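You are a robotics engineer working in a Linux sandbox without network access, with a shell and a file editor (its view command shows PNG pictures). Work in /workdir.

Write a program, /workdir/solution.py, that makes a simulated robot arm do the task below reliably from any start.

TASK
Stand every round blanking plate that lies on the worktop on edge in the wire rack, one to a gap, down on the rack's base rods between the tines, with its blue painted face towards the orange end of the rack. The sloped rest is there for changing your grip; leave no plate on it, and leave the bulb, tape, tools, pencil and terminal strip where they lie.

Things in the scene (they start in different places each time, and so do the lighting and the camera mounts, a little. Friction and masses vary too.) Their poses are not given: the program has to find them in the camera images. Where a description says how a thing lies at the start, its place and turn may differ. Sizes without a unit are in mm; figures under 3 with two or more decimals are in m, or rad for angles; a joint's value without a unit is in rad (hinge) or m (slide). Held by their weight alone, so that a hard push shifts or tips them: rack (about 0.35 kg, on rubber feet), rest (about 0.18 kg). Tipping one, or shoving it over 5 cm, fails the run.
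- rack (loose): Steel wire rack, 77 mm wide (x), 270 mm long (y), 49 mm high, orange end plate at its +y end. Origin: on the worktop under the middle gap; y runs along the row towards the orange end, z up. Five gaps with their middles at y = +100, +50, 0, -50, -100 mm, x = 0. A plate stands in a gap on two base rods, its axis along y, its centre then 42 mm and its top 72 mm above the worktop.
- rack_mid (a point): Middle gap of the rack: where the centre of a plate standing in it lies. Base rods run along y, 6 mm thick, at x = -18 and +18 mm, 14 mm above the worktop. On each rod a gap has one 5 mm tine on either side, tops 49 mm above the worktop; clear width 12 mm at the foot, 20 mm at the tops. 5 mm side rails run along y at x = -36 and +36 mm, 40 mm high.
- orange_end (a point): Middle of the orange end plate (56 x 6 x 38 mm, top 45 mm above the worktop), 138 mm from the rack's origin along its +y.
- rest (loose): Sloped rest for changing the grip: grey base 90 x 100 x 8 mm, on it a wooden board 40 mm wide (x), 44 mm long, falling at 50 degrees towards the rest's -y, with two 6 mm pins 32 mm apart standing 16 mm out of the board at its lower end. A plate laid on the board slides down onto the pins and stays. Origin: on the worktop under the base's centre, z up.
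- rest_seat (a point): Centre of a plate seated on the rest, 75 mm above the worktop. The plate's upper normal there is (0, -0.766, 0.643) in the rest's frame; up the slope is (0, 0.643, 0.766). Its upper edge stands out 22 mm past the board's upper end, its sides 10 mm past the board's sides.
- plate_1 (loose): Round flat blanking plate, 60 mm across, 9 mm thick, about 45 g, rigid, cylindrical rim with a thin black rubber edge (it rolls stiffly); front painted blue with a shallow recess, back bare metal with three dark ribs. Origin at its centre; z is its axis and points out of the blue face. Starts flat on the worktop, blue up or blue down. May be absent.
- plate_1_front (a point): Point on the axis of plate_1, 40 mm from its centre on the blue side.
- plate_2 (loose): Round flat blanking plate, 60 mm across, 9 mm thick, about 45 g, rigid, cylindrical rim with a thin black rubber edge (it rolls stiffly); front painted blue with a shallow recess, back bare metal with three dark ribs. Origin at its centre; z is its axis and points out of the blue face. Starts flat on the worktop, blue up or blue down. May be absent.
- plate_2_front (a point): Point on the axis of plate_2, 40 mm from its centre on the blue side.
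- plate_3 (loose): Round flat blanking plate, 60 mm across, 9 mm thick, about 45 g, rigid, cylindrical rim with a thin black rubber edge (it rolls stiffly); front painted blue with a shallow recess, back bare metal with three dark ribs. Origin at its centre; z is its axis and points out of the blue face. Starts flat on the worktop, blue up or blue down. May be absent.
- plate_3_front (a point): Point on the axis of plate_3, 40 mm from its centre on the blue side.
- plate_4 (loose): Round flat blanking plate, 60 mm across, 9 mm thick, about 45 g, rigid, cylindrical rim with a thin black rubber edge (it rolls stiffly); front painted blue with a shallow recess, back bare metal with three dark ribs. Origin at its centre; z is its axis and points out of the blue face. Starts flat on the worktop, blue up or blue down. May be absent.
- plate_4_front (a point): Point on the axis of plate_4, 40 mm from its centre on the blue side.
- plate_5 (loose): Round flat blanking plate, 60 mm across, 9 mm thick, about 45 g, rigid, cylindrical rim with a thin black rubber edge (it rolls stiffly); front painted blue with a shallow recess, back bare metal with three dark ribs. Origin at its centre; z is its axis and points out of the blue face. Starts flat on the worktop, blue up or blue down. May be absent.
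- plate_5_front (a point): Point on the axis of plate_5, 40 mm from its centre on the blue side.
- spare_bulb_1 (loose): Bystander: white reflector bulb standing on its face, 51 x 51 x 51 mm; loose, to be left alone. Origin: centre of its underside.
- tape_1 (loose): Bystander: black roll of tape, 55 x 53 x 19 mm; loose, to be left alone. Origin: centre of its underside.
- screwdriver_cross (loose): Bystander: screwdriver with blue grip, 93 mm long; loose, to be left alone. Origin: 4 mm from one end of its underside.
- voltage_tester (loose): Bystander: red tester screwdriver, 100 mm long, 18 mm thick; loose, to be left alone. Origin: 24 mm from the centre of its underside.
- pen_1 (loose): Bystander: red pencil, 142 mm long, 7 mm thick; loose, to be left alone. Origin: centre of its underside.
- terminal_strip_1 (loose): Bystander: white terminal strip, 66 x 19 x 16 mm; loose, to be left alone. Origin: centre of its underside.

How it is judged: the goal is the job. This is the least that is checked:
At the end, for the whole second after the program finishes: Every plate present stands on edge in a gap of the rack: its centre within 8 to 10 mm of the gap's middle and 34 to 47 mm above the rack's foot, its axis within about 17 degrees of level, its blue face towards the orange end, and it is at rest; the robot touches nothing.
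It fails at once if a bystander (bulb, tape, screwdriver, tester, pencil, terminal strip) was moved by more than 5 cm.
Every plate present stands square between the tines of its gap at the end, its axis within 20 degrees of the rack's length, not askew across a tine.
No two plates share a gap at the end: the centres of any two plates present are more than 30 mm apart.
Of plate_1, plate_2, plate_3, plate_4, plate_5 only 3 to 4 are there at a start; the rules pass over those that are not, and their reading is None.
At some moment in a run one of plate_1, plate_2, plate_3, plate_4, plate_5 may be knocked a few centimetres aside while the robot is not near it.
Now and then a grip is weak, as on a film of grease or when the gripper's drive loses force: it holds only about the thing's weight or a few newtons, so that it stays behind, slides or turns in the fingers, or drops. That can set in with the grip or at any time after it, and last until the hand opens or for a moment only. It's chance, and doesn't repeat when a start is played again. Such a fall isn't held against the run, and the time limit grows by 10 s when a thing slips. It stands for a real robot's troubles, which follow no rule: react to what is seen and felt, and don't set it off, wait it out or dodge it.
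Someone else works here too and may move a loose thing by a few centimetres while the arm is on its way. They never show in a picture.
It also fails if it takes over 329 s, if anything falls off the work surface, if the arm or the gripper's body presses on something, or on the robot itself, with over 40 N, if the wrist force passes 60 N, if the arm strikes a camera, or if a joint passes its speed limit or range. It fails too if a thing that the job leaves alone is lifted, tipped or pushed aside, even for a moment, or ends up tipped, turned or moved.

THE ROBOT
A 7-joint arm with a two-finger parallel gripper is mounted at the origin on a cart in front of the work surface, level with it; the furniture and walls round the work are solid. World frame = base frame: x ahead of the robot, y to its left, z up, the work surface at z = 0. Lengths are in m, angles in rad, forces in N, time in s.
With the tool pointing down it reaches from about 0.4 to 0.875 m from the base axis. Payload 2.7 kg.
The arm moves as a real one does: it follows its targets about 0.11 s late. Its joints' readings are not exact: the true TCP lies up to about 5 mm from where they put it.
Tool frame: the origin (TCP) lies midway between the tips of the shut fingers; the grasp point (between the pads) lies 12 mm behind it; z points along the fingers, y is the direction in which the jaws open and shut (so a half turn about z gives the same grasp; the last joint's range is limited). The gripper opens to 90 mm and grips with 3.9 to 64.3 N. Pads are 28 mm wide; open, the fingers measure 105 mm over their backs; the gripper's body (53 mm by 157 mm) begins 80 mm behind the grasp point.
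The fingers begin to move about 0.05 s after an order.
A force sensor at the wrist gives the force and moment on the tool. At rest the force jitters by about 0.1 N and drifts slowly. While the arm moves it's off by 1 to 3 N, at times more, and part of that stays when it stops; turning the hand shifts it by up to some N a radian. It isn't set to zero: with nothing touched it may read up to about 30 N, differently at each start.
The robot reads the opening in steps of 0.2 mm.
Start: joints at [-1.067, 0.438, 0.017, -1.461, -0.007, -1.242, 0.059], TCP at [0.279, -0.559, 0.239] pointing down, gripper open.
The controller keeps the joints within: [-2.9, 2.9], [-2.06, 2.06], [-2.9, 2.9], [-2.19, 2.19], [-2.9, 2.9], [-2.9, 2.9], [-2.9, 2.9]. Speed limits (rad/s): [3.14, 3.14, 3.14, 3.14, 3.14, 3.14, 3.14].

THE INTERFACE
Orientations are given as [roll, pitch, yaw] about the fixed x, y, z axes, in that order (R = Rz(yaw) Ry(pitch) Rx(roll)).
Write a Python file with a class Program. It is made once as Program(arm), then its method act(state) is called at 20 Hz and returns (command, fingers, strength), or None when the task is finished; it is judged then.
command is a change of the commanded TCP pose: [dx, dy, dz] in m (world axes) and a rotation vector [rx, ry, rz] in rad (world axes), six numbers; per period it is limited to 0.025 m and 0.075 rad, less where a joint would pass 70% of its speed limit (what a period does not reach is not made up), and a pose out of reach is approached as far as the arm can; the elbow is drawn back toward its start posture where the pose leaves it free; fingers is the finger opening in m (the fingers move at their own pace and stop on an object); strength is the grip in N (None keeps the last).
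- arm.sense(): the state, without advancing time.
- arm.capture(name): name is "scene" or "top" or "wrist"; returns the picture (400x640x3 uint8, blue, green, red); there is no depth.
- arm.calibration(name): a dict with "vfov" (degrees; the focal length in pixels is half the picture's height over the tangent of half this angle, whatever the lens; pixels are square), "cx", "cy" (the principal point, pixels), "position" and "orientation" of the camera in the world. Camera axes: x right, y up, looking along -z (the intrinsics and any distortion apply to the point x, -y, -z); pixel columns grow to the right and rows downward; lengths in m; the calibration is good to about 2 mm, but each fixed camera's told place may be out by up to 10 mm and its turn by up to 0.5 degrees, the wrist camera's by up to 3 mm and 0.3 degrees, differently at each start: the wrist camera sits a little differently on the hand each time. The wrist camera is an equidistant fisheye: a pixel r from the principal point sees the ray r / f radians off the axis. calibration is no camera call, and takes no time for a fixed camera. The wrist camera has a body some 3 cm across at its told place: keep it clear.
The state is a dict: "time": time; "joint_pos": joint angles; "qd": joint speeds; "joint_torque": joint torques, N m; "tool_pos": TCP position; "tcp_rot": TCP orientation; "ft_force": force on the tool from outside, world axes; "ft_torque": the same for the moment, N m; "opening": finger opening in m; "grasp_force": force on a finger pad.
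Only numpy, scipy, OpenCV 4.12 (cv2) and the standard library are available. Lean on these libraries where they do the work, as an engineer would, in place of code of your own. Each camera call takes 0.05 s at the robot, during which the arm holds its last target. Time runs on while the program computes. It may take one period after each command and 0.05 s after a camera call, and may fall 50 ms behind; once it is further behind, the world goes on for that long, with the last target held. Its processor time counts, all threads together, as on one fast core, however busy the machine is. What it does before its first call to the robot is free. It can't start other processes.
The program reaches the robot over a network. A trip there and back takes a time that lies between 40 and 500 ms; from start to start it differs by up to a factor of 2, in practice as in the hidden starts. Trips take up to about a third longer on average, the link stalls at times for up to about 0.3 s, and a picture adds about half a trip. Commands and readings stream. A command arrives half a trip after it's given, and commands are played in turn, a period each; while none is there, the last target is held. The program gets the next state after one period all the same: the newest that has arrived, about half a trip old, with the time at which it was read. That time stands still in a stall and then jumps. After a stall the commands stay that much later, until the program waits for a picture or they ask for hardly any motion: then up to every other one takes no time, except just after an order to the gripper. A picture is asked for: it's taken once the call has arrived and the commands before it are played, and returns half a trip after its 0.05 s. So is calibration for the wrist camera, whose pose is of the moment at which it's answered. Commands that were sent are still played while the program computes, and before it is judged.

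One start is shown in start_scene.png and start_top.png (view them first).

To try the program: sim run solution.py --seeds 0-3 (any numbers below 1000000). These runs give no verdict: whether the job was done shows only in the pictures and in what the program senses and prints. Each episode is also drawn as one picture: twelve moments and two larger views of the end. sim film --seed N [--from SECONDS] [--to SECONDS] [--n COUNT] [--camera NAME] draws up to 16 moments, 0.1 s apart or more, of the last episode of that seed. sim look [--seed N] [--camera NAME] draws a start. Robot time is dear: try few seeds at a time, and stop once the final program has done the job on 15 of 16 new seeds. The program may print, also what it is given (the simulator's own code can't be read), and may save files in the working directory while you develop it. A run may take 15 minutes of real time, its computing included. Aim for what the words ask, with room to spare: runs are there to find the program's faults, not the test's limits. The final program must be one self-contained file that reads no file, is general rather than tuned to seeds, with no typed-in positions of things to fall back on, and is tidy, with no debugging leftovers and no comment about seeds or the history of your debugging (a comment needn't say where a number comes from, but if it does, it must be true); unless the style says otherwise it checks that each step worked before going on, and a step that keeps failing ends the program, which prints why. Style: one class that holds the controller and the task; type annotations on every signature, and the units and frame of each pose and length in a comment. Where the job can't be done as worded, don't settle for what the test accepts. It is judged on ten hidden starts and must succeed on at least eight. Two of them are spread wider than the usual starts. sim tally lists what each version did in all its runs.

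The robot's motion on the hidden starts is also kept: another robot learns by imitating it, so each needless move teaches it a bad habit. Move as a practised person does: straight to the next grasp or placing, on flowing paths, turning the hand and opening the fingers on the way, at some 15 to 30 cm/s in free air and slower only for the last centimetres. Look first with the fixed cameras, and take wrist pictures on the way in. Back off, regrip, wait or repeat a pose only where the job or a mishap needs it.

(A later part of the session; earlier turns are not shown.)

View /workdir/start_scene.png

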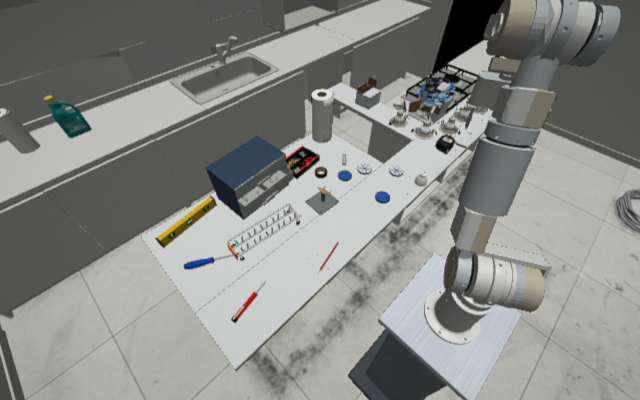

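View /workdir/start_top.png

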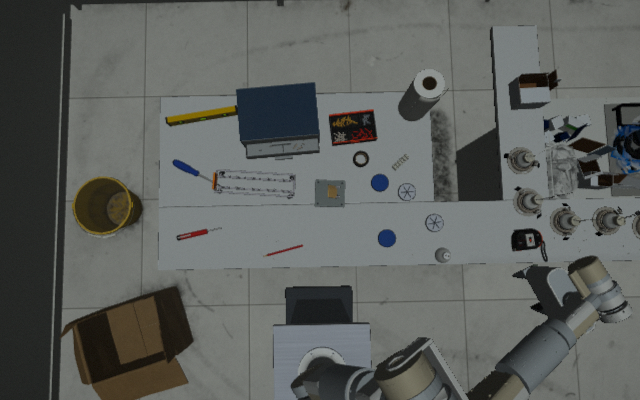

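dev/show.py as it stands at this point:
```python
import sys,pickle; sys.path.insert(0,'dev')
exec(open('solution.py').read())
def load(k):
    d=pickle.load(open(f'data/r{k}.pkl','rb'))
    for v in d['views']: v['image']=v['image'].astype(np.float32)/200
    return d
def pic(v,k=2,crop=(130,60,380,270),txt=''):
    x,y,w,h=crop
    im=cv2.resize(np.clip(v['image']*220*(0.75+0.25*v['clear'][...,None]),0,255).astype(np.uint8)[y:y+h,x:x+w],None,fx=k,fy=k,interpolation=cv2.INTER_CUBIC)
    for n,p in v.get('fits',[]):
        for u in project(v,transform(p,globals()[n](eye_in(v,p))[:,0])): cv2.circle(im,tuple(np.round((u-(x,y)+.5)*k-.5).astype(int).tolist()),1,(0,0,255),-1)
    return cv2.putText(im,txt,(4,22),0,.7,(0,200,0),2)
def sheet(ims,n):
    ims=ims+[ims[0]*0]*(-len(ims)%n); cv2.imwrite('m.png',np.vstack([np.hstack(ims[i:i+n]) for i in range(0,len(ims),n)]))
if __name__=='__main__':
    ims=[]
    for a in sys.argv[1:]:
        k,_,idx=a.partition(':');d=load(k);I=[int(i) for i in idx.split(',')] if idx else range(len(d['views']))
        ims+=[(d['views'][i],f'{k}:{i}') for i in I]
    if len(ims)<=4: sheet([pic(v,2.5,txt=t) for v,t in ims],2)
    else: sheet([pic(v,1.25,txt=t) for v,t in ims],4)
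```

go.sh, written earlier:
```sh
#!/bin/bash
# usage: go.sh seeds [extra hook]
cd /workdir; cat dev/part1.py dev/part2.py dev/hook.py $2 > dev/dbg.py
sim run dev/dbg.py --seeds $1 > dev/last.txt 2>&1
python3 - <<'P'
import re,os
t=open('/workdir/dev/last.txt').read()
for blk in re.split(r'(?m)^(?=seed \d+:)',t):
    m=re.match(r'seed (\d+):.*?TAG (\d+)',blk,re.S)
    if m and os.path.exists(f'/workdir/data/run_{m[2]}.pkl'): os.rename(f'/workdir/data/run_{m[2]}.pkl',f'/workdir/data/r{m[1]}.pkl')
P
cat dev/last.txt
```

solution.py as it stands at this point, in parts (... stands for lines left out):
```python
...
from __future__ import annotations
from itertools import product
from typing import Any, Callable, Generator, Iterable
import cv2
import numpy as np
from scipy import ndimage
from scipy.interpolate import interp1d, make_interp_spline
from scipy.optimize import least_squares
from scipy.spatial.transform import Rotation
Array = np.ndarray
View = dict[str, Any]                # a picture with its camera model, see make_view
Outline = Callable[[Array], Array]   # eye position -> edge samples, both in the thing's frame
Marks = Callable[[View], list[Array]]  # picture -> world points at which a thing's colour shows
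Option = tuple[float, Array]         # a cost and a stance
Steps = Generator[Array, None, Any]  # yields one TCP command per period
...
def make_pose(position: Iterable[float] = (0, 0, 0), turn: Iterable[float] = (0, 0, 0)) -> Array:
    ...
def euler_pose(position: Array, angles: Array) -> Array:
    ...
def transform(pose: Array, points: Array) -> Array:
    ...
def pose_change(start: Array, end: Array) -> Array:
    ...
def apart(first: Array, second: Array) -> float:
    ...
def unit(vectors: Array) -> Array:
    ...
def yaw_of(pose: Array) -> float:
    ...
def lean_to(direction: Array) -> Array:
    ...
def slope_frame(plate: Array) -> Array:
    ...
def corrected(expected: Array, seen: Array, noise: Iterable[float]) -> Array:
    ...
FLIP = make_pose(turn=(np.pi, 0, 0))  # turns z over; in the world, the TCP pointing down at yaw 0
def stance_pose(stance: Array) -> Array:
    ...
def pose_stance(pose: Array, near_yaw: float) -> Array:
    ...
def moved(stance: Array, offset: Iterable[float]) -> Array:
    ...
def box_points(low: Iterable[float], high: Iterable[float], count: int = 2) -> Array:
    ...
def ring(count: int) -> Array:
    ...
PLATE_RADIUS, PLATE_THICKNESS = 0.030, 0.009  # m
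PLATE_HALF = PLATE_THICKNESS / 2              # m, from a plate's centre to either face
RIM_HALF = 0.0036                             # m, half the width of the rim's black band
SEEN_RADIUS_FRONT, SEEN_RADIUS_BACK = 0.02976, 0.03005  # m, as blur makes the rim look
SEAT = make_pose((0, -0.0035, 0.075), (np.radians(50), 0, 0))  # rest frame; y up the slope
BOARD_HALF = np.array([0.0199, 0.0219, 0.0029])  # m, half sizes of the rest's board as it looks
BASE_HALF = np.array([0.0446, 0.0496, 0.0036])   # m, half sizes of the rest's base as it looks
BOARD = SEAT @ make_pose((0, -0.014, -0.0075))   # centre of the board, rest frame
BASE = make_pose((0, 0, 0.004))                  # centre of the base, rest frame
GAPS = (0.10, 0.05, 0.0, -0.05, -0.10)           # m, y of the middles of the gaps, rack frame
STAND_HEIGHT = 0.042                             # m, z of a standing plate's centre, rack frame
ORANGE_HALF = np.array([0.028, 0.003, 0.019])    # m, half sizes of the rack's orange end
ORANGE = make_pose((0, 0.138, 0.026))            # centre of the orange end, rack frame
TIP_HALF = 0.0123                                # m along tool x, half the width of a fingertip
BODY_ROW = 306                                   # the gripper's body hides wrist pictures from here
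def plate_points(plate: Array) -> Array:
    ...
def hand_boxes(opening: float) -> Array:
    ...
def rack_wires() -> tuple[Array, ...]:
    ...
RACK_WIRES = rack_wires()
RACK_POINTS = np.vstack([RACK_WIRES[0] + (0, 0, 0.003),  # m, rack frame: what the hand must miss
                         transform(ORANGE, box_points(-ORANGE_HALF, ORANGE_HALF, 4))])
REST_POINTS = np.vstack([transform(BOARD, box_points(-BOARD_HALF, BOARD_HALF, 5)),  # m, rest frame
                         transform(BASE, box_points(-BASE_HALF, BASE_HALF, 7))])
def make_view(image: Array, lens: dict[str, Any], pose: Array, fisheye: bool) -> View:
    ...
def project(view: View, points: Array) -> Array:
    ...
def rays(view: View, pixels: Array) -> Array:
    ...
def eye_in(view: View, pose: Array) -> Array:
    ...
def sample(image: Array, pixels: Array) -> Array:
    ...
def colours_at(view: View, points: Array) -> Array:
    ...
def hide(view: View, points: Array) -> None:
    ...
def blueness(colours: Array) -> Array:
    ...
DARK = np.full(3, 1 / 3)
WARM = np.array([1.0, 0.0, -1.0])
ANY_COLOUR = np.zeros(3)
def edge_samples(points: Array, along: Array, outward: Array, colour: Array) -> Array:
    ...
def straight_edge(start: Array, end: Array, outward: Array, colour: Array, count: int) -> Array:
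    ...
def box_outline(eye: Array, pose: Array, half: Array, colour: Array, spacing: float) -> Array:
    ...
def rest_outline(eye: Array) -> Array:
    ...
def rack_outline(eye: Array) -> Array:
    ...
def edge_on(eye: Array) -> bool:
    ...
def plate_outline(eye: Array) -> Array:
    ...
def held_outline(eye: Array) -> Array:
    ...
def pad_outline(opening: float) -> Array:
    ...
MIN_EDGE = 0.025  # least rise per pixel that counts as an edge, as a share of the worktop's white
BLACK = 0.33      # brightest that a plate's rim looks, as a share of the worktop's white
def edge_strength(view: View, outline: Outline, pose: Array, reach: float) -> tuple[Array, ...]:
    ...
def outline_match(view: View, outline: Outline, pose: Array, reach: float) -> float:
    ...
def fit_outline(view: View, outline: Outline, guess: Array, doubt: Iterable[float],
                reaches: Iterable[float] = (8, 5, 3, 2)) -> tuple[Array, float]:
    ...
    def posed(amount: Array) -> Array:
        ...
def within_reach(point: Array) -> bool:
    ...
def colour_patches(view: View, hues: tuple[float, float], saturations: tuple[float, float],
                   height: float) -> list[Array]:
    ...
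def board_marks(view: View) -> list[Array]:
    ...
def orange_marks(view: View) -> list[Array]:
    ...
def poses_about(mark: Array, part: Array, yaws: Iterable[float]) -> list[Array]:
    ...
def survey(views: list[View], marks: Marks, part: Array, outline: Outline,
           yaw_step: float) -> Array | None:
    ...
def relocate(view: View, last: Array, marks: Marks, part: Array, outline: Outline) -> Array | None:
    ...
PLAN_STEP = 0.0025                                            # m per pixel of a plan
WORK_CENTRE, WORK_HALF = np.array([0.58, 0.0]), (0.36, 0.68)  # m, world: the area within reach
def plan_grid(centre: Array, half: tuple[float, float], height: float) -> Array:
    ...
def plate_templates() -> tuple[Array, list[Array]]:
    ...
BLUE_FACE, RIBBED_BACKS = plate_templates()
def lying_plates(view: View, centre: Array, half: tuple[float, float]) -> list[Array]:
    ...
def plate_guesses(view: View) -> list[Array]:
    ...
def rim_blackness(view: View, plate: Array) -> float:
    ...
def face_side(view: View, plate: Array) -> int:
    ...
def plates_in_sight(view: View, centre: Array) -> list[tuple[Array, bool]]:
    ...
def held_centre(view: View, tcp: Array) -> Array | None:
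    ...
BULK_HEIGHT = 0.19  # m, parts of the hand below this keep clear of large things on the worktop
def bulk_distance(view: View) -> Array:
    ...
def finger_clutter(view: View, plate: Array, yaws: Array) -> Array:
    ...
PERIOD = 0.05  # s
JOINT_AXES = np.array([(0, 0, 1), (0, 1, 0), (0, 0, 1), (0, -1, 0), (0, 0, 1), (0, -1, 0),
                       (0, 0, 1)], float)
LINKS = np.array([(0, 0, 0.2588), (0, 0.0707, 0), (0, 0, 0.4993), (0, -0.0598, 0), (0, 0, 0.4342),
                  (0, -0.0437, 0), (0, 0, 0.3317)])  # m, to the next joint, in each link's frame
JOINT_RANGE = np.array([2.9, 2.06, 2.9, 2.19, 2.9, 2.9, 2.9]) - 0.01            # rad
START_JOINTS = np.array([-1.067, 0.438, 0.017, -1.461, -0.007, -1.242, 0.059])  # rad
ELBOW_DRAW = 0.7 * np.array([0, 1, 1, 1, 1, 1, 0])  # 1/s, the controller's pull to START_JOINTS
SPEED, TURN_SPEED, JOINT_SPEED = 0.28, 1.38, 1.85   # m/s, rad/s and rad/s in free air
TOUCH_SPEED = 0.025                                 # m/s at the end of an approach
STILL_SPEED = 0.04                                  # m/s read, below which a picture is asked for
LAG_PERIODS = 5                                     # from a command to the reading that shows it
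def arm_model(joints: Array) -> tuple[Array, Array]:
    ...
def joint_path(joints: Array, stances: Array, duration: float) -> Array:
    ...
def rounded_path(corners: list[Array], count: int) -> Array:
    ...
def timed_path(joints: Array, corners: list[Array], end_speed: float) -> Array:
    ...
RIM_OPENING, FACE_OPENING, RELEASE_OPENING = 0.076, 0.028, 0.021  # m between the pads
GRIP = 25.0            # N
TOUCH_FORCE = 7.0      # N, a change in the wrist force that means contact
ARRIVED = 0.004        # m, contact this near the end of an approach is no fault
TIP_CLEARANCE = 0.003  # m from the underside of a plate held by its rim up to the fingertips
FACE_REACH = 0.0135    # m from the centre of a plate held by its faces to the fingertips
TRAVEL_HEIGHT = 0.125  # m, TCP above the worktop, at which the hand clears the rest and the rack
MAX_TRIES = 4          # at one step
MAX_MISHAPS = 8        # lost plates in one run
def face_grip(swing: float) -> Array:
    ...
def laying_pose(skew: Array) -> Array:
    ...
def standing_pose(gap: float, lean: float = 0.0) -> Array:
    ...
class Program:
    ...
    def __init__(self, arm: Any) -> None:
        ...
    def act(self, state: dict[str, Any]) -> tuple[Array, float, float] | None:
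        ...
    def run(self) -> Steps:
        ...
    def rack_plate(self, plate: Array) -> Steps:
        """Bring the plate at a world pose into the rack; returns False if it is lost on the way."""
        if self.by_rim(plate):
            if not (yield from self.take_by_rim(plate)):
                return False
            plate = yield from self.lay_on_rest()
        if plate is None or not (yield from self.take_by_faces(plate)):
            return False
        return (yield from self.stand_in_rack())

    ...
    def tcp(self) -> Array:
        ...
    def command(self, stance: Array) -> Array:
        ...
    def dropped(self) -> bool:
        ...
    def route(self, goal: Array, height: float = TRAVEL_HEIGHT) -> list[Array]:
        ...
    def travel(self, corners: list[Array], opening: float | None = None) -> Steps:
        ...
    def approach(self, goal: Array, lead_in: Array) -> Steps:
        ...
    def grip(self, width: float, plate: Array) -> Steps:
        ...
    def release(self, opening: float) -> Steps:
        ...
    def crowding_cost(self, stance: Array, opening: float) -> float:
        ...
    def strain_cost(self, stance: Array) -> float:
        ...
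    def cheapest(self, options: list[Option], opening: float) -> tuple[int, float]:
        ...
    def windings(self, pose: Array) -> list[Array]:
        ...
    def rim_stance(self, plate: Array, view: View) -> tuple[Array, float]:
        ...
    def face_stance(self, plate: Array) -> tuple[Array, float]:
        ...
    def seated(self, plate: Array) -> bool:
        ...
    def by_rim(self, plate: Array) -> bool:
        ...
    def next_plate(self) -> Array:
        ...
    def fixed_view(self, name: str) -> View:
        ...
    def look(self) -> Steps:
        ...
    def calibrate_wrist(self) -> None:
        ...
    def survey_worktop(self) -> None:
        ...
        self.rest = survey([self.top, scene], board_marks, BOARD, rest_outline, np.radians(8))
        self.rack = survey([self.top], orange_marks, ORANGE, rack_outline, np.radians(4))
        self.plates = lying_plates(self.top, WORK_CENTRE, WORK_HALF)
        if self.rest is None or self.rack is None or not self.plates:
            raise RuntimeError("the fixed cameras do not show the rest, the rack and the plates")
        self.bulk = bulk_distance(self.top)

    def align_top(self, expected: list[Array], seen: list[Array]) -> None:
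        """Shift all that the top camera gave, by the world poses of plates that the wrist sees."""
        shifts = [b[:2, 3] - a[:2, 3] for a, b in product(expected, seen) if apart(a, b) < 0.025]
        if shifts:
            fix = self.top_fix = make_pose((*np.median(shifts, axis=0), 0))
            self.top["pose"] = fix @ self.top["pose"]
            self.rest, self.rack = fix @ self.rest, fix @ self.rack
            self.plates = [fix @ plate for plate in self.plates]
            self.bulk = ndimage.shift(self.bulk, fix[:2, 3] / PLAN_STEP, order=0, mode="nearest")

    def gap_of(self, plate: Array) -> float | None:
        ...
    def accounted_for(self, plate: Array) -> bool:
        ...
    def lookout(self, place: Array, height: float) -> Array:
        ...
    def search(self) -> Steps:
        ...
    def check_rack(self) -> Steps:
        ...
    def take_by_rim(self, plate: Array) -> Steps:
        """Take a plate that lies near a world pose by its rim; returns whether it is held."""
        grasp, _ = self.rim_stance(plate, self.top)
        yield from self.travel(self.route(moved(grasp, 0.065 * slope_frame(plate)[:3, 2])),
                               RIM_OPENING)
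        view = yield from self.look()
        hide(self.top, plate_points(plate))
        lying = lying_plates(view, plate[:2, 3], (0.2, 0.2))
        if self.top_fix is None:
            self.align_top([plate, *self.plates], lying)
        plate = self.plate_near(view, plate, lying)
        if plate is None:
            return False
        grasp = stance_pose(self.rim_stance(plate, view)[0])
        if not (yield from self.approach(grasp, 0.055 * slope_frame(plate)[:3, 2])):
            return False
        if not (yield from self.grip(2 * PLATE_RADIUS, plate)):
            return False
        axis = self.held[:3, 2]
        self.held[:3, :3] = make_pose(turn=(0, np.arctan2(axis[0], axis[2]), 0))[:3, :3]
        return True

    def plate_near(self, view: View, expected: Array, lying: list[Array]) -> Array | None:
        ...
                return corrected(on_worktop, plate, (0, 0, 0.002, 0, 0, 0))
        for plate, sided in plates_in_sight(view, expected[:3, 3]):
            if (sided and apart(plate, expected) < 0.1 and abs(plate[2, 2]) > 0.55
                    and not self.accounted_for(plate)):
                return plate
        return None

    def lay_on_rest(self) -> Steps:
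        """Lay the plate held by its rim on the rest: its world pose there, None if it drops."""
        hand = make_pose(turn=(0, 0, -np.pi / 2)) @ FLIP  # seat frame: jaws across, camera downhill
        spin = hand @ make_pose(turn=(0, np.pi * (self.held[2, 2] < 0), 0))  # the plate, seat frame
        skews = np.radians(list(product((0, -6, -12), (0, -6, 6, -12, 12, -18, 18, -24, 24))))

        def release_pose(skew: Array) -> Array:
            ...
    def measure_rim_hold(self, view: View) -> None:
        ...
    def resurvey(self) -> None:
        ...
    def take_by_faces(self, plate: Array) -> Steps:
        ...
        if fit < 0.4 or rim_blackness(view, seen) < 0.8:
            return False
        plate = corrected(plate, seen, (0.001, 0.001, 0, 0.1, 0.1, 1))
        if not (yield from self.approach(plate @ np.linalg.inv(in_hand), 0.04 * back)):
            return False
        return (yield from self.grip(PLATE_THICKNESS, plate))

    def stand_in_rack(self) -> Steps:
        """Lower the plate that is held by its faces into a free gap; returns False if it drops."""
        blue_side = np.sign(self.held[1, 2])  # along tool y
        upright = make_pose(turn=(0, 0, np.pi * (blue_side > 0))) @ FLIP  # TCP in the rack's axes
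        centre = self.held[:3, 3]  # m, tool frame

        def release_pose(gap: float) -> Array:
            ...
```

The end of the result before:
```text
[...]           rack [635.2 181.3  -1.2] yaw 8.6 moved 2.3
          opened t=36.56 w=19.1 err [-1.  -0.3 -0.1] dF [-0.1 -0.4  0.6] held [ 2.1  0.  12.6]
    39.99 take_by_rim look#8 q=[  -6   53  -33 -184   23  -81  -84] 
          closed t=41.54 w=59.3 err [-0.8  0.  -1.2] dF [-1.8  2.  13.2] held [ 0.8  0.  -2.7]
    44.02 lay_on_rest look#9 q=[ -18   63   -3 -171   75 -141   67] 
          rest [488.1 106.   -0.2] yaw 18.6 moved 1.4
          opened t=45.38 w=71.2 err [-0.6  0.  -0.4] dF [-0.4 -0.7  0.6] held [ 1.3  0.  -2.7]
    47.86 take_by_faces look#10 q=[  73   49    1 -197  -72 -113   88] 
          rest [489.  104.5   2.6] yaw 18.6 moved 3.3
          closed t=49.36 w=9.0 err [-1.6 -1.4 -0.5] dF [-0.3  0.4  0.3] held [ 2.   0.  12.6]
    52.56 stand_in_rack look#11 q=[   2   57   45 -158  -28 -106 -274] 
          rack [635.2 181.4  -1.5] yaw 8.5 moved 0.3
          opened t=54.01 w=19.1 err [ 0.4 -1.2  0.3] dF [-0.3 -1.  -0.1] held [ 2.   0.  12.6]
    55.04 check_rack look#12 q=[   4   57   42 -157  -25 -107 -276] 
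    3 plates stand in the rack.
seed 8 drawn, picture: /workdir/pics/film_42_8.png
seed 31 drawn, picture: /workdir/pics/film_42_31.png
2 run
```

```bash
cd /workdir; python3 - <<'E'
s=open('solution.py').read()
def rep(a,b):
    global s
    assert s.count(a)==1,(s.count(a),a); s=s.replace(a,b)
rep("self.align_top([plate, *self.plates], lying)","self.align_top(lying)")
rep("lying_plates(view, plate[:2, 3], (0.2, 0.2))","lying_plates(view, plate[:2, 3], (0.25, 0.25))")
rep('''    def align_top(self, expected: list[Array], seen: list[Array]) -> None:
        """Shift all that the top camera gave, by the world poses of plates that the wrist sees."""
        shifts = [b[:2, 3] - a[:2, 3] for a, b in product(expected, seen) if apart(a, b) < 0.025]
''','''    def align_top(self, seen: list[Array]) -> None:
        """Shift all that the top camera gave to suit the world poses of waiting plates seen nearby."""
        shifts = [b[:2, 3] - a[:2, 3] for a, b in product(self.plates, seen) if apart(a, b) < 0.022]
''')
rep('''            self.rest, self.rack = fix @ self.rest, fix @ self.rack
''','''            if not self.filled:
                self.rest, self.rack = fix @ self.rest, fix @ self.rack
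''')
open('solution.py','w').write(s)
E
cat > dev/drop.py <<'E'
_B3=Program
class Program(_B3):
    plan=None; until=-1; n=0
    def tamper(s,r):
        if not hasattr(s,'rng'): s.rng=np.random.default_rng(s.tag); s.done=set()
        k=len(s.filled)
        if s.plan is None and k not in s.done:
            s.done.add(k); ph=['lay_on_rest','stand_in_rack'][(k+s.tag)%2]; s.plan=(ph,int(s.rng.integers(8,60)))
        if s.plan and s.phase==s.plan[0] and s.held_width and s.tick>=s.plan[1]:
            print(f"## DROP {s.plan} t={s.state['time']:.2f}",s.state['tool_pos']*1e3); s.until=len(s.L)+3; s.w=s.held_width; s.plan=None
        if s.plan and k not in s.done: s.plan=None
        return (r[0],s.w+.008,r[2]) if len(s.L)<s.until else r
E
dev/go.sh 2,4,6 dev/drop.py
```

```text
seed 2: ran (90.6 s, 1.52 s of it while the program computed)
  peaks (forces smoothed over 0.04 s; joint_speed as a share of its limit): {'wrist_N': 16.88, 'joint_speed': 0.54}; upsets: ['rack was moved 19 mm at 14.5 s']
  printed:
    TAG 79111
          WEAK gf 14.0 w 59.3 t 6.03 lay_on_rest
          rest [589.  -60.5   0.9] yaw -15.8 moved 11.1
          WEAK gf 12.8 w 9.0 t 13.11 stand_in_rack
    ## DROP ('stand_in_rack', 26) t=14.21 [587.   41.7 146.8]
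    14.9 s: a plate is not where it should be; looking.
    15.94 search look#3 q=[   4   42   23 -173  -11 -100 -122] 
          stray [608.8 104.4   3.8] [  0.   0. 100.] True
          stray [537.5  55.5 101.2] [ 94. -25. -22.] False
          stray [619.4  51.   98.9] [-95. -18. -24.] False
          stray [755.1 100.6  91.6] [-80.  -7. -59.] False
          WEAK gf 18.7 w 9.0 t 29.52 stand_in_rack
          rack [553.7 214.2  -0.3] yaw -11.8 moved 21.0
    ## DROP ('lay_on_rest', 17) t=38.84 [ 682.6 -122.4   91.8]
          WEAK gf 0.0 w 61.2 t 38.99 lay_on_rest
    39.5 s: a plate is not where it should be; looking.
    40.66 search look#9 q=[   7   52  -18 -160   10 -103   48] 
          stray [ 679.3 -111.3    5.9] [   0.   -0. -100.] True
    ## DROP ('stand_in_rack', 36) t=68.15 [579.6  93.  140.5]
          WEAK gf 0.0 w 10.9 t 68.30 stand_in_rack
    68.8 s: a plate is not where it should be; looking.
    70.00 search look#17 q=[   7   49   28 -163  -15 -104 -183] 
          stray [653.1 121.9   4.7] [  0.   0. 100.] True
          stray [593.4  74.9  98.9] [ 89.  38. -25.] False
    89.20 check_rack look#22 q=[  36   51   19 -164  -11 -101 -236] 
    3 plates stand in the rack.
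seed 4: ran (26.3 s, 0.9 s of it while the program computed)
  peaks (forces smoothed over 0.04 s; joint_speed as a share of its limit): {'wrist_N': 50.91, 'joint_speed': 0.55}
  printed:
    TAG 8373
          WEAK gf 14.0 w 59.3 t 4.95 lay_on_rest
    5.6 s: a plate is not where it should be; looking.
    6.78 search look#1 q=[ -30   34  -13 -188    5  -93  219] 
          stray [ 390.  -257.2    6.9] [   0.   -0. -100.] True
          WEAK gf 14.0 w 59.3 t 9.90 lay_on_rest
    10.4 s: a plate is not where it should be; looking.
    11.64 search look#3 q=[ -31   32  -11 -190    4  -92  220] 
          stray [ 386.7 -253.1    6.2] [   0.   -0. -100.] True
          stray [ 405.6 -566.9  105.6] [-53. -67. -53.] True
          rest [526.9  -2.1   0.3] yaw -2.8 moved 13.1
          rack [477.1 302.8   0.8] yaw -11.7 moved 9.3
    ## DROP ('stand_in_rack', 43) t=24.49 [454.8 209.7 117.8]
          WEAK gf 0.0 w 10.9 t 24.64 stand_in_rack
          stand_in_rack approach False t=24.94 left [ 2.2 -0.5 11.5] dF [-7.6  0.8 51.3]
    DEV ABORT force 24.9417
seed 6: ran (97.27 s, 2.41 s of it while the program computed)
  peaks (forces smoothed over 0.04 s; joint_speed as a share of its limit): {'wrist_N': 7.33, 'joint_speed': 0.57}; upsets: ['plate_2 knocked at 21.8 s']
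  printed:
    TAG 16027
          rack [471.1 336.5   0.7] yaw -3.4 moved 8.9
    ## DROP ('lay_on_rest', 42) t=22.08 [548.8  65.  128.4]
          WEAK gf 0.0 w 36.3 t 22.83 lay_on_rest
          lay_on_rest approach False t=22.88 left [-0.5  0.7 51.5] dF [ 0.  -0.   0.4]
    23.2 s: a plate is not where it should be; looking.
    24.44 search look#6 q=[  37   42   -9 -175    5  -97  153] 
          stray [540.2  67.9  78.7] [ 21. -73.  66.] True
          WEAK gf 10.5 w 9.0 t 29.23 stand_in_rack
          WEAK gf 6.4 w 59.7 t 41.30 lay_on_rest
    ## DROP ('stand_in_rack', 12) t=46.74 [552.3  82.6 108. ]
          WEAK gf 0.1 w 9.8 t 46.89 stand_in_rack
    47.4 s: a plate is not where it should be; looking.
    48.49 search look#12 q=[  57   29   -2 -194    1  -91   54] 
          stray [391.4 269.7  92.7] [19. 95. 23.] False
          stray [585.3 176.6   4.3] [   0.   -0. -100.] True
          stray [486.5 414.4  77.4] [-15.  99.  -3.] True
          stray [344.9 479.9  66.5] [-1. 70. 71.] False
    50.27 search look#13 q=[  85   30    2 -189   -1  -95   88] 
          stray [297.3 572.   91. ] [-0. 75. 66.] False
    51.98 search look#14 q=[ 114   37    6 -178   -3  -99  121] 
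    54.77 search look#15 q=[  38   31  -20 -184    7 -100   15] 
          stray [583.5 177.6   6.3] [   0.   -0. -100.] True
          stray [482.  420.4  58.4] [ -8. 100.   3.] True
    ## DROP ('lay_on_rest', 39) t=76.88 [582.7 -10.8 132.4]
          WEAK gf 1.2 w 59.9 t 77.03 lay_on_rest
          lay_on_rest approach False t=77.84 left [ 0.4  0.9 51.4] dF [0.3 0.3 0.6]
    78.1 s: a plate is not where it should be; looking.
    79.39 search look#22 q=[  32   41   -3 -176    1  -97  157] 
          stray [589.1 -21.8   4. ] [  0.   0. 100.] True
    95.87 check_rack look#27 q=[  61   50   17 -166   -9 -100 -227] 
    4 plates stand in the rack.
seed 2 drawn, picture: /workdir/pics/film_45_2.png
seed 4 drawn, picture: /workdir/pics/film_45_4.png
seed 6 drawn, picture: /workdir/pics/film_45_6.png
3 run
```

```bash
cd /workdir; python3 - <<'E'
import sys; sys.path.insert(0,'dev')
from show import *
np.set_printoptions(precision=1,suppress=True,linewidth=220)
d=load(4);f0=d['log'][0][0]['ft_force']
for st,s,f in d['log']:
    if 4.2<st['time']<5.7 or 9.6<st['time']<10.4 or 15<st['time']<15.9: print(round(st['time'],2),st['tool_pos']*1e3,s[:3]*1e3,np.degrees(s[3:]),round(st['opening']*1e3,1),round(st['grasp_force'],1),st['ft_force']-f0,st['joint_pos'][3].round(2))
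for i in (0,2,4): print(d['views'][i]['fits'][-1][1][:3,3]*1e3)
sheet([pic(load(k)['views'][i],1.5,(0,0,640,340),f'{k}:{i}') for k,i in((4,0),(4,3),(2,3),(2,17),(6,12),(6,13),(6,15),(6,6))],2)
E
```

View /workdir/m.png

```text
4.25 [ 395.1 -263.8    8.1] [ 394.2 -262.8    2.4] [   0.     0.  -153.5] 76.0 0.0 [0.6 2.6 0. ] -2.03
4.3 [ 395.3 -263.9    8. ] [ 394.1 -262.7    2.4] [   0.     0.  -153.5] 76.0 0.0 [ 0.8  2.4 -0.1] -2.03
4.35 [ 395.2 -264.     7.2] [ 394.1 -262.7    2.4] [   0.     0.  -153.5] 76.0 0.0 [ 0.6  2.4 -0.1] -2.03
4.4 [ 394.9 -263.7    6. ] [ 394.1 -262.7    2.4] [   0.     0.  -153.5] 76.0 0.0 [0.5 2.5 0.2] -2.04
4.45 [ 394.7 -263.3    4.9] [ 394.1 -262.7    2.4] [   0.     0.  -153.5] 76.0 0.0 [ 0.5  2.5 -0.1] -2.04
4.5 [ 394.5 -263.1    4. ] [ 394.1 -262.7    2.4] [   0.     0.  -153.5] 76.0 0.0 [ 0.7  2.8 -0.4] -2.04
4.55 [ 394.4 -263.1    3.6] [ 394.1 -262.7    2.4] [   0.     0.  -153.5] 76.0 0.0 [ 0.7  3.  -0.4] -2.04
4.6 [ 394.4 -263.1    3.4] [ 394.1 -262.7    2.4] [   0.     0.  -153.5] 74.1 0.0 [ 0.6  2.8 -0.3] -2.04
4.65 [ 394.3 -263.1    3.3] [ 394.1 -262.7    2.4] [   0.     0.  -153.5] 69.4 0.0 [0.7 2.9 0. ] -2.04
4.7 [ 394.3 -263.1    3.3] [ 394.1 -262.7    2.4] [   0.     0.  -153.5] 64.0 0.0 [0.8 2.6 0.1] -2.04
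4.75 [ 394.4 -263.1    3.3] [ 394.1 -262.7    2.4] [   0.     0.  -153.5] 59.1 25.1 [0.7 2.8 0.1] -2.04
4.8 [ 394.4 -263.1    3.3] [ 394.1 -262.7    2.5] [  -0.     0.  -153.5] 58.9 25.0 [0.5 2.7 0.4] -2.04
4.85 [ 394.4 -263.1    3.3] [ 394.1 -262.7    3.1] [  -0.     0.  -153.5] 58.9 25.0 [0.6 2.8 0.4] -2.04
4.9 [ 394.4 -263.1    3.3] [ 394.1 -262.7    4.6] [  -0.     0.  -153.5] 58.9 25.0 [0.7 2.7 0.2] -2.04
4.95 [ 394.4 -263.1    3.3] [ 394.1 -262.7    7.4] [  -0.     0.  -153.5] 59.3 14.0 [0.7 2.9 0.4] -2.04
5.0 [ 394.4 -263.1    3.3] [ 394.1 -262.7   11.9] [  -0.     0.  -153.5] 59.7 5.4 [0.6 2.7 0.3] -2.04
5.05 [ 394.4 -263.1    3.3] [ 394.1 -262.7   17.9] [   0.    -0.  -153.5] 59.7 4.8 [0.7 2.6 0.2] -2.04
5.1 [ 394.4 -263.1    3.3] [ 394.1 -262.7   25.2] [   0.    -0.  -153.5] 59.7 4.8 [0.6 2.8 0.2] -2.04
5.15 [ 394.4 -263.1    3.3] [ 394.1 -262.7   33.4] [  -0.     0.  -153.5] 59.7 4.8 [0.6 2.9 0.4] -2.04
5.2 [ 394.3 -263.1    3.3] [ 394.1 -262.7   43.7] [   0.    -0.  -153.5] 59.7 4.8 [ 1.3  2.1 -0.8] -2.04
5.25 [ 393.1 -262.     4.2] [ 394.1 -262.7   56. ] [  -0.     0.  -153.5] 59.7 4.8 [ 1.7  2.3 -1.8] -2.04
5.3 [ 391.6 -260.5    7.1] [ 394.2 -262.6   69.6] [   0.    -0.  -153.5] 58.9 4.2 [ 0.8  2.7 -1.1] -2.04
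5.35 [ 390.7 -258.8   12. ] [ 394.7 -261.5   81.1] [   0.2   -0.  -153.2] 47.8 0.0 [-1.   2.8 -1.6] -2.04
5.4 [ 390.7 -258.3   19. ] [ 395.6 -259.5   90.4] [   0.6   -0.  -152.8] 35.7 0.0 [-0.1  2.7 -1.2] -2.03
5.45 [ 391.3 -258.5   27.6] [ 396.4 -257.8   97. ] [   0.9   -0.1 -152.4] 23.8 0.0 [-0.1  2.1 -2. ] -2.03
5.5 [ 391.6 -258.8   37.7] [ 397.2 -256.   100.6] [   1.2   -0.1 -152. ] 11.7 0.0 [ 0.8  2.7 -1.3] -2.02
5.55 [ 391.7 -258.9   49.2] [ 397.7 -255.1  102.4] [   1.4   -0.1 -151.8] 4.1 0.0 [ 0.7  2.9 -1.3] -2.02
5.6 [ 392.2 -258.8   61.5] [ 397.8 -255.   102.5] [   1.4   -0.1 -151.8] 1.4 0.0 [1.6 3.3 0.3] -2.01
5.65 [ 393.1 -258.2   73.4] [ 398.2 -254.8  102.8] [   1.4   -0.1 -151.8] 0.6 0.0 [1.  3.6 0.8] -2.0
9.65 [ 389.8 -256.6    3.4] [ 389.6 -256.2    2.4] [   0.     0.  -151.8] 64.0 0.0 [0.4 2.5 0.3] -2.06
9.7 [ 389.8 -256.6    3.4] [ 389.6 -256.2    2.4] [   0.     0.  -151.8] 59.1 25.1 [0.4 2.6 0.4] -2.06
9.75 [ 389.8 -256.6    3.4] [ 389.6 -256.2    2.5] [  -0.     0.  -151.8] 58.9 25.0 [0.5 2.7 0.4] -2.06
9.8 [ 389.8 -256.6    3.4] [ 389.6 -256.2    3.1] [  -0.     0.  -151.8] 58.9 25.0 [0.4 2.6 0.3] -2.06
9.85 [ 389.8 -256.6    3.4] [ 389.6 -256.2    4.6] [  -0.     0.  -151.8] 58.9 25.0 [0.4 2.4 0.2] -2.06
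9.9 [ 389.8 -256.6    3.4] [ 389.6 -256.2    7.5] [  -0.     0.  -151.8] 59.3 14.0 [0.3 2.4 0.1] -2.06
9.95 [ 389.8 -256.6    3.4] [ 389.6 -256.2   12.1] [  -0.     0.  -151.8] 59.7 2.5 [0.5 2.3 0. ] -2.06
10.0 [ 389.8 -256.6    3.4] [ 389.6 -256.2   18.3] [   0.    -0.  -151.8] 59.9 1.5 [0.3 2.3 0.2] -2.06
10.05 [ 389.7 -256.6    3.4] [ 389.6 -256.2   25.8] [  -0.     0.  -151.8] 59.9 1.4 [ 0.5  1.8 -0.3] -2.06
10.1 [ 388.4 -255.5    4.4] [ 389.6 -256.2   34.4] [  -0.     0.  -151.8] 59.9 1.3 [ 0.2  2.6 -1.3] -2.06
10.15 [ 386.8 -254.1    7.4] [ 389.6 -256.2   45.3] [   0.    -0.  -151.8] 59.3 0.5 [-0.   2.2 -0.9] -2.06
10.2 [ 385.8 -252.4   12.4] [ 389.6 -256.2   56.2] [  -0.     0.  -151.8] 48.2 0.0 [ 0.5  4.1 -0.1] -2.06
10.25 [ 386.2 -251.5   19.6] [ 389.7 -256.    65.7] [   0.    -0.  -151.8] 36.3 0.0 [ 1.4  4.3 -0.9] -2.06
10.3 [ 386.9 -251.5   28.3] [ 389.8 -255.8   72.7] [   0.1   -0.  -151.7] 24.2 0.0 [ 0.7  2.8 -1.3] -2.05
10.35 [ 387.3 -251.8   38.3] [ 390.  -255.3   76.8] [   0.2   -0.  -151.6] 12.3 0.0 [ 0.5  3.1 -1.9] -2.05
15.02 [ 383.7 -247.5   11.9] [ 387.3 -251.5   56. ] [  -0.     0.  -161.6] 58.9 25.0 [ 0.5  3.1 -2.3] -2.07
15.07 [ 383.8 -247.    18.9] [ 387.4 -251.3   69.5] [   0.    -0.  -161.5] 58.9 25.0 [ 0.3  2.9 -2. ] -2.06
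15.12 [ 384.4 -247.3   27.4] [ 388.  -250.2   83.1] [   0.2   -0.  -161.2] 58.9 25.0 [ 0.9  3.7 -1.9] -2.06
15.17 [ 384.6 -247.5   37.4] [ 389.6 -247.1   96.3] [   0.8   -0.1 -160.4] 58.9 25.0 [ 1.   2.  -2.5] -2.05
15.22 [ 384.8 -247.5   48.9] [ 392.5 -241.4  108.4] [   1.9   -0.1 -158.9] 58.9 25.0 [ 1.2  2.3 -1.8] -2.05
15.27 [ 385.1 -247.3   61.6] [ 396.8 -232.9  118. ] [   3.6   -0.3 -156.7] 58.9 25.0 [0.7 1.7 0.5] -2.04
15.32 [ 385.9 -246.2   74.9] [ 402.2 -222.4  124.5] [   5.6   -0.4 -153.9] 58.9 25.0 [ 2.6  3.1 -1.4] -2.03
15.37 [ 386.5 -244.8   88.4] [ 408.1 -210.8  128.1] [   7.9   -0.5 -150.9] 58.9 25.0 [ 2.7  1.3 -0.7] -2.01
15.42 [ 388.  -241.8  101. ] [ 414.1 -199.   129.4] [  10.1   -0.7 -147.8] 58.9 25.0 [0.6 0.8 1.8] -2.0
15.47 [ 391.9 -235.   111.4] [ 420.1 -187.1  129.6] [  12.4   -0.9 -144.7] 58.9 25.0 [-1.5  2.6  1.8] -1.98
15.52 [ 397.2 -225.6  119.1] [ 426.2 -175.3  129.5] [  14.7   -1.  -141.6] 58.9 25.0 [-0.1  1.2  0.1] -1.97
15.57 [ 403.3 -214.9  124.1] [ 432.2 -163.4  129.4] [  17.    -1.2 -138.5] 58.9 25.0 [-0.4  0.9  0.6] -1.95
15.62 [ 409.5 -203.5  127.5] [ 438.2 -151.6  129.3] [  19.3   -1.4 -135.4] 58.9 25.0 [-0.4  2.1  0.5] -1.94
15.67 [ 415.7 -191.9  130. ] [ 444.3 -139.7  129.3] [  21.6   -1.5 -132.3] 58.9 25.0 [ 1.1  0.9 -0.5] -1.93
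15.72 [ 421.8 -180.2  131. ] [ 450.3 -127.9  129.2] [  23.9   -1.7 -129.1] 58.9 25.0 [0.1 0.4 0.1] -1.92
15.77 [ 427.8 -168.4  131.3] [ 456.4 -116.   129.1] [  26.2   -1.8 -126. ] 58.9 25.0 [-0.3  1.1 -0.7] -1.91
15.82 [ 433.7 -156.6  131.2] [ 462.4 -104.1  129. ] [  28.5   -2.  -122.9] 58.9 25.0 [-1.6  3.  -0.9] -1.91
15.87 [ 439.7 -144.7  131. ] [468.4 -92.3 128.9] [  30.8   -2.2 -119.8] 58.9 25.0 [ 1.9 -0.   0.4] -1.9
[ 394.9 -263.5    4.5]
[ 389.5 -256.6    4.5]
[ 386.8 -252.7    4.5]
```

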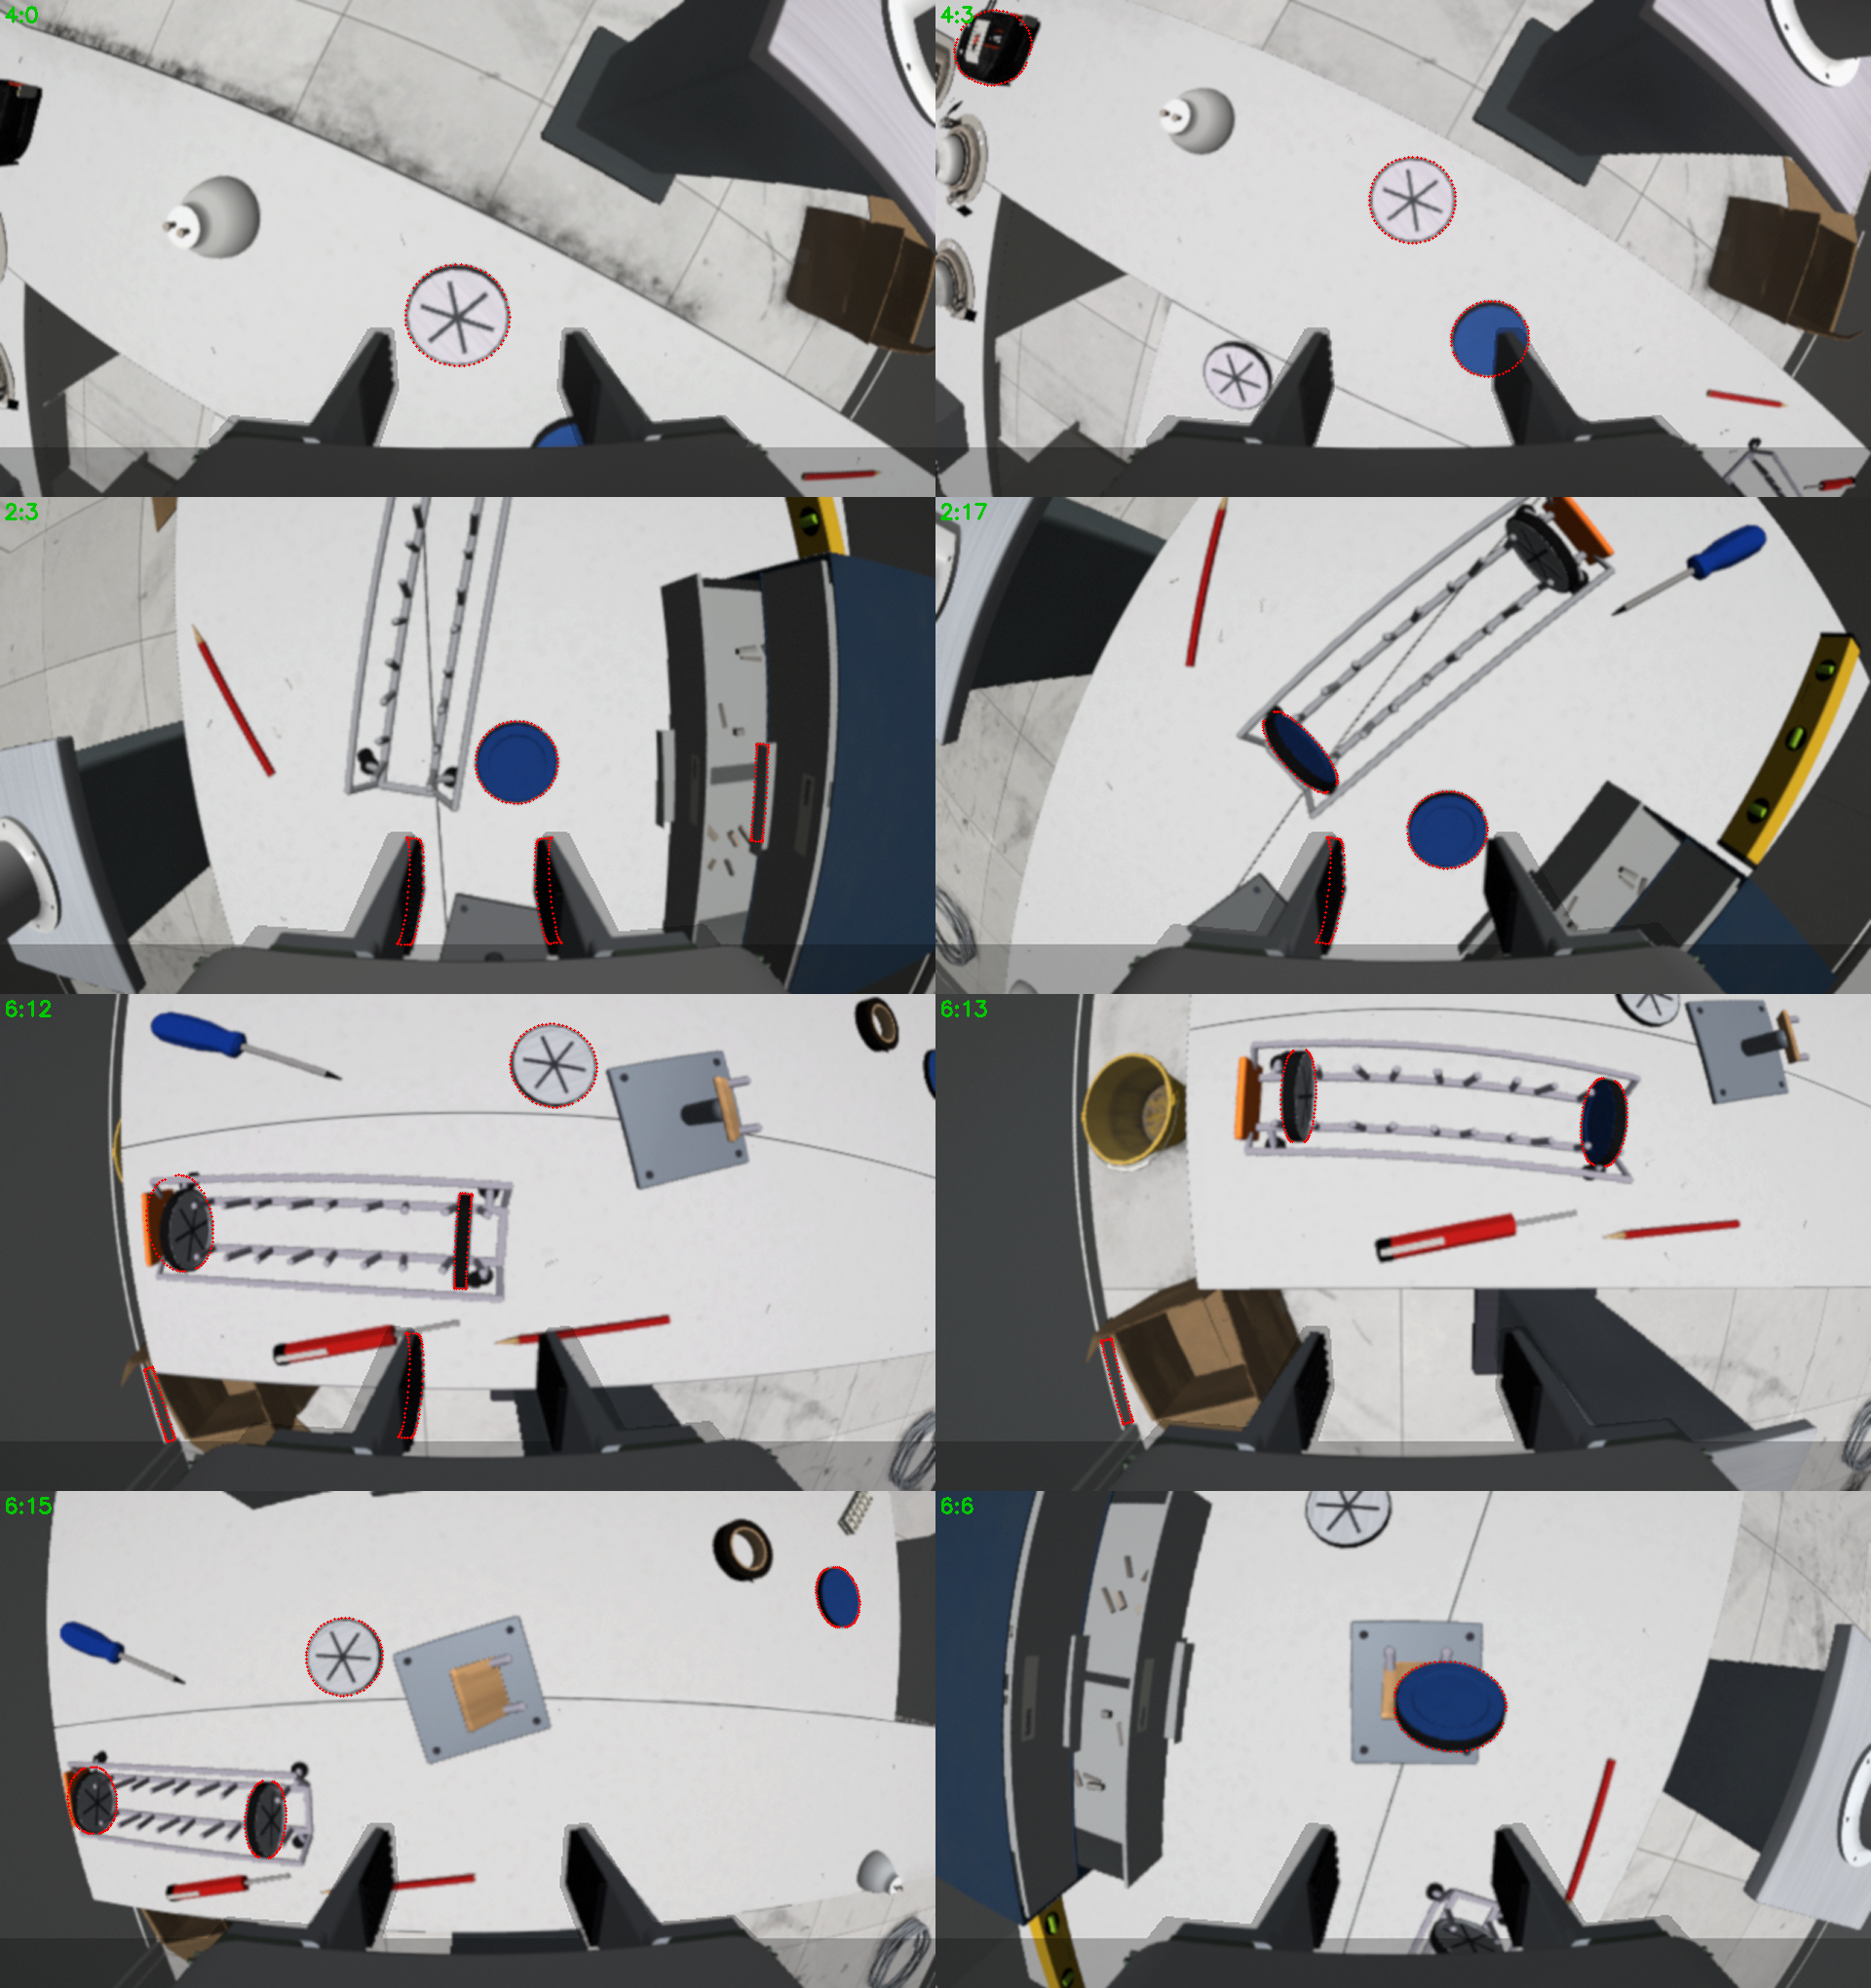

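```bash
cd /workdir; cat > dev/weak.py <<'E'
import sys,pickle,numpy as np
for k in sys.argv[1:]:
    L=pickle.load(open(f'data/r{k}.pkl','rb'))['log'];i=0;n=0
    while i<len(L):
        if L[i][2]==0 and L[i][0]['grasp_force']>22:
            j=i;n+=1
            while j<len(L) and L[j][2]==0: j+=1
            seg=L[i:j];g=np.array([l[0]['grasp_force'] for l in seg])
            if (g<20).any():
                a=np.argmax(g<20);print(k,f"grip t={seg[0][0]['time']:.2f} w={seg[0][0]['opening']*1e3:.0f} weak after {seg[a][0]['time']-seg[0][0]['time']:.2f} of {seg[-1][0]['time']-seg[0][0]['time']:.2f}",'gf',np.round(g[a::3],1).tolist(),'endw',round(seg[-1][0]['opening']*1e3,1))
            i=j
        else: i+=1
    print(k,n,'grips')
E
python3 dev/weak.py 0 1 11 17 25 31 8 2 4 6
```

```text
0 6 grips
1 grip t=5.53 w=59 weak after 2.00 of 4.03 gf [12.2, 11.1, 11.1, 11.1, 11.1, 11.1, 11.1, 11.1, 11.1, 11.1, 11.1, 11.1, 11.1] endw 59.5
1 8 grips
11 6 grips
17 8 grips
25 8 grips
31 6 grips
8 6 grips
2 grip t=5.38 w=59 weak after 0.65 of 3.34 gf [14.0, 25.0, 25.0, 25.0, 25.0, 25.0, 25.0, 25.0, 25.0, 25.0, 25.0, 25.0, 25.0, 25.0, 25.0, 25.0, 25.0, 25.0] endw 57.3
2 grip t=12.91 w=9 weak after 0.20 of 2.35 gf [12.8, 11.7, 11.7, 11.7, 11.7, 11.7, 11.7, 11.7, 11.7, 0.0, 0.0, 0.0, 0.0, 0.0, 0.0] endw 0.4
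2 grip t=28.17 w=9 weak after 1.35 of 4.74 gf [18.7, 25.0, 25.0, 25.0, 25.0, 25.0, 25.0, 25.0, 25.0, 25.0, 25.0, 25.0, 25.0, 25.0, 25.0, 25.0, 25.0, 25.0, 25.0, 25.0, 25.0, 25.0] endw 9.0
2 grip t=37.99 w=59 weak after 1.00 of 1.85 gf [0.0, 0.0, 0.0, 0.0, 0.0, 0.0] endw 0.4
2 grip t=66.35 w=9 weak after 1.95 of 2.85 gf [0.0, 0.0, 0.0, 0.0, 0.0, 0.0, 0.0] endw 0.4
2 11 grips
4 grip t=4.75 w=59 weak after 0.20 of 1.15 gf [14.0, 4.8, 4.8, 0.0, 0.0, 0.0, 0.0] endw 0.4
4 grip t=9.70 w=59 weak after 0.20 of 1.05 gf [14.0, 1.4, 0.0, 0.0, 0.0, 0.0] endw 0.4
4 grip t=22.20 w=9 weak after 2.44 of 2.74 gf [0.0, 0.0, 30.5] endw 3.3
4 4 grips
6 grip t=19.98 w=59 weak after 2.85 of 3.60 gf [0.0, 0.0, 0.0, 0.0, 0.0, 0.0] endw 0.4
6 grip t=28.08 w=9 weak after 1.15 of 4.31 gf [10.5, 25.0, 25.0, 25.0, 25.0, 25.0, 25.0, 25.0, 25.0, 25.0, 25.0, 25.0, 25.0, 25.0, 25.0, 25.0, 25.0, 25.0, 25.0, 25.0, 25.0] endw 9.0
6 grip t=38.19 w=59 weak after 3.11 of 3.21 gf [6.4] endw 59.1
6 grip t=46.14 w=9 weak after 0.75 of 1.65 gf [0.1, 0.0, 0.0, 0.0, 0.0, 0.0, 0.0] endw 0.4
6 grip t=74.92 w=59 weak after 2.10 of 3.62 gf [1.2, 0.0, 0.0, 0.0, 0.0, 0.0, 0.0, 0.0, 0.0] endw 0.4
6 11 grips
```

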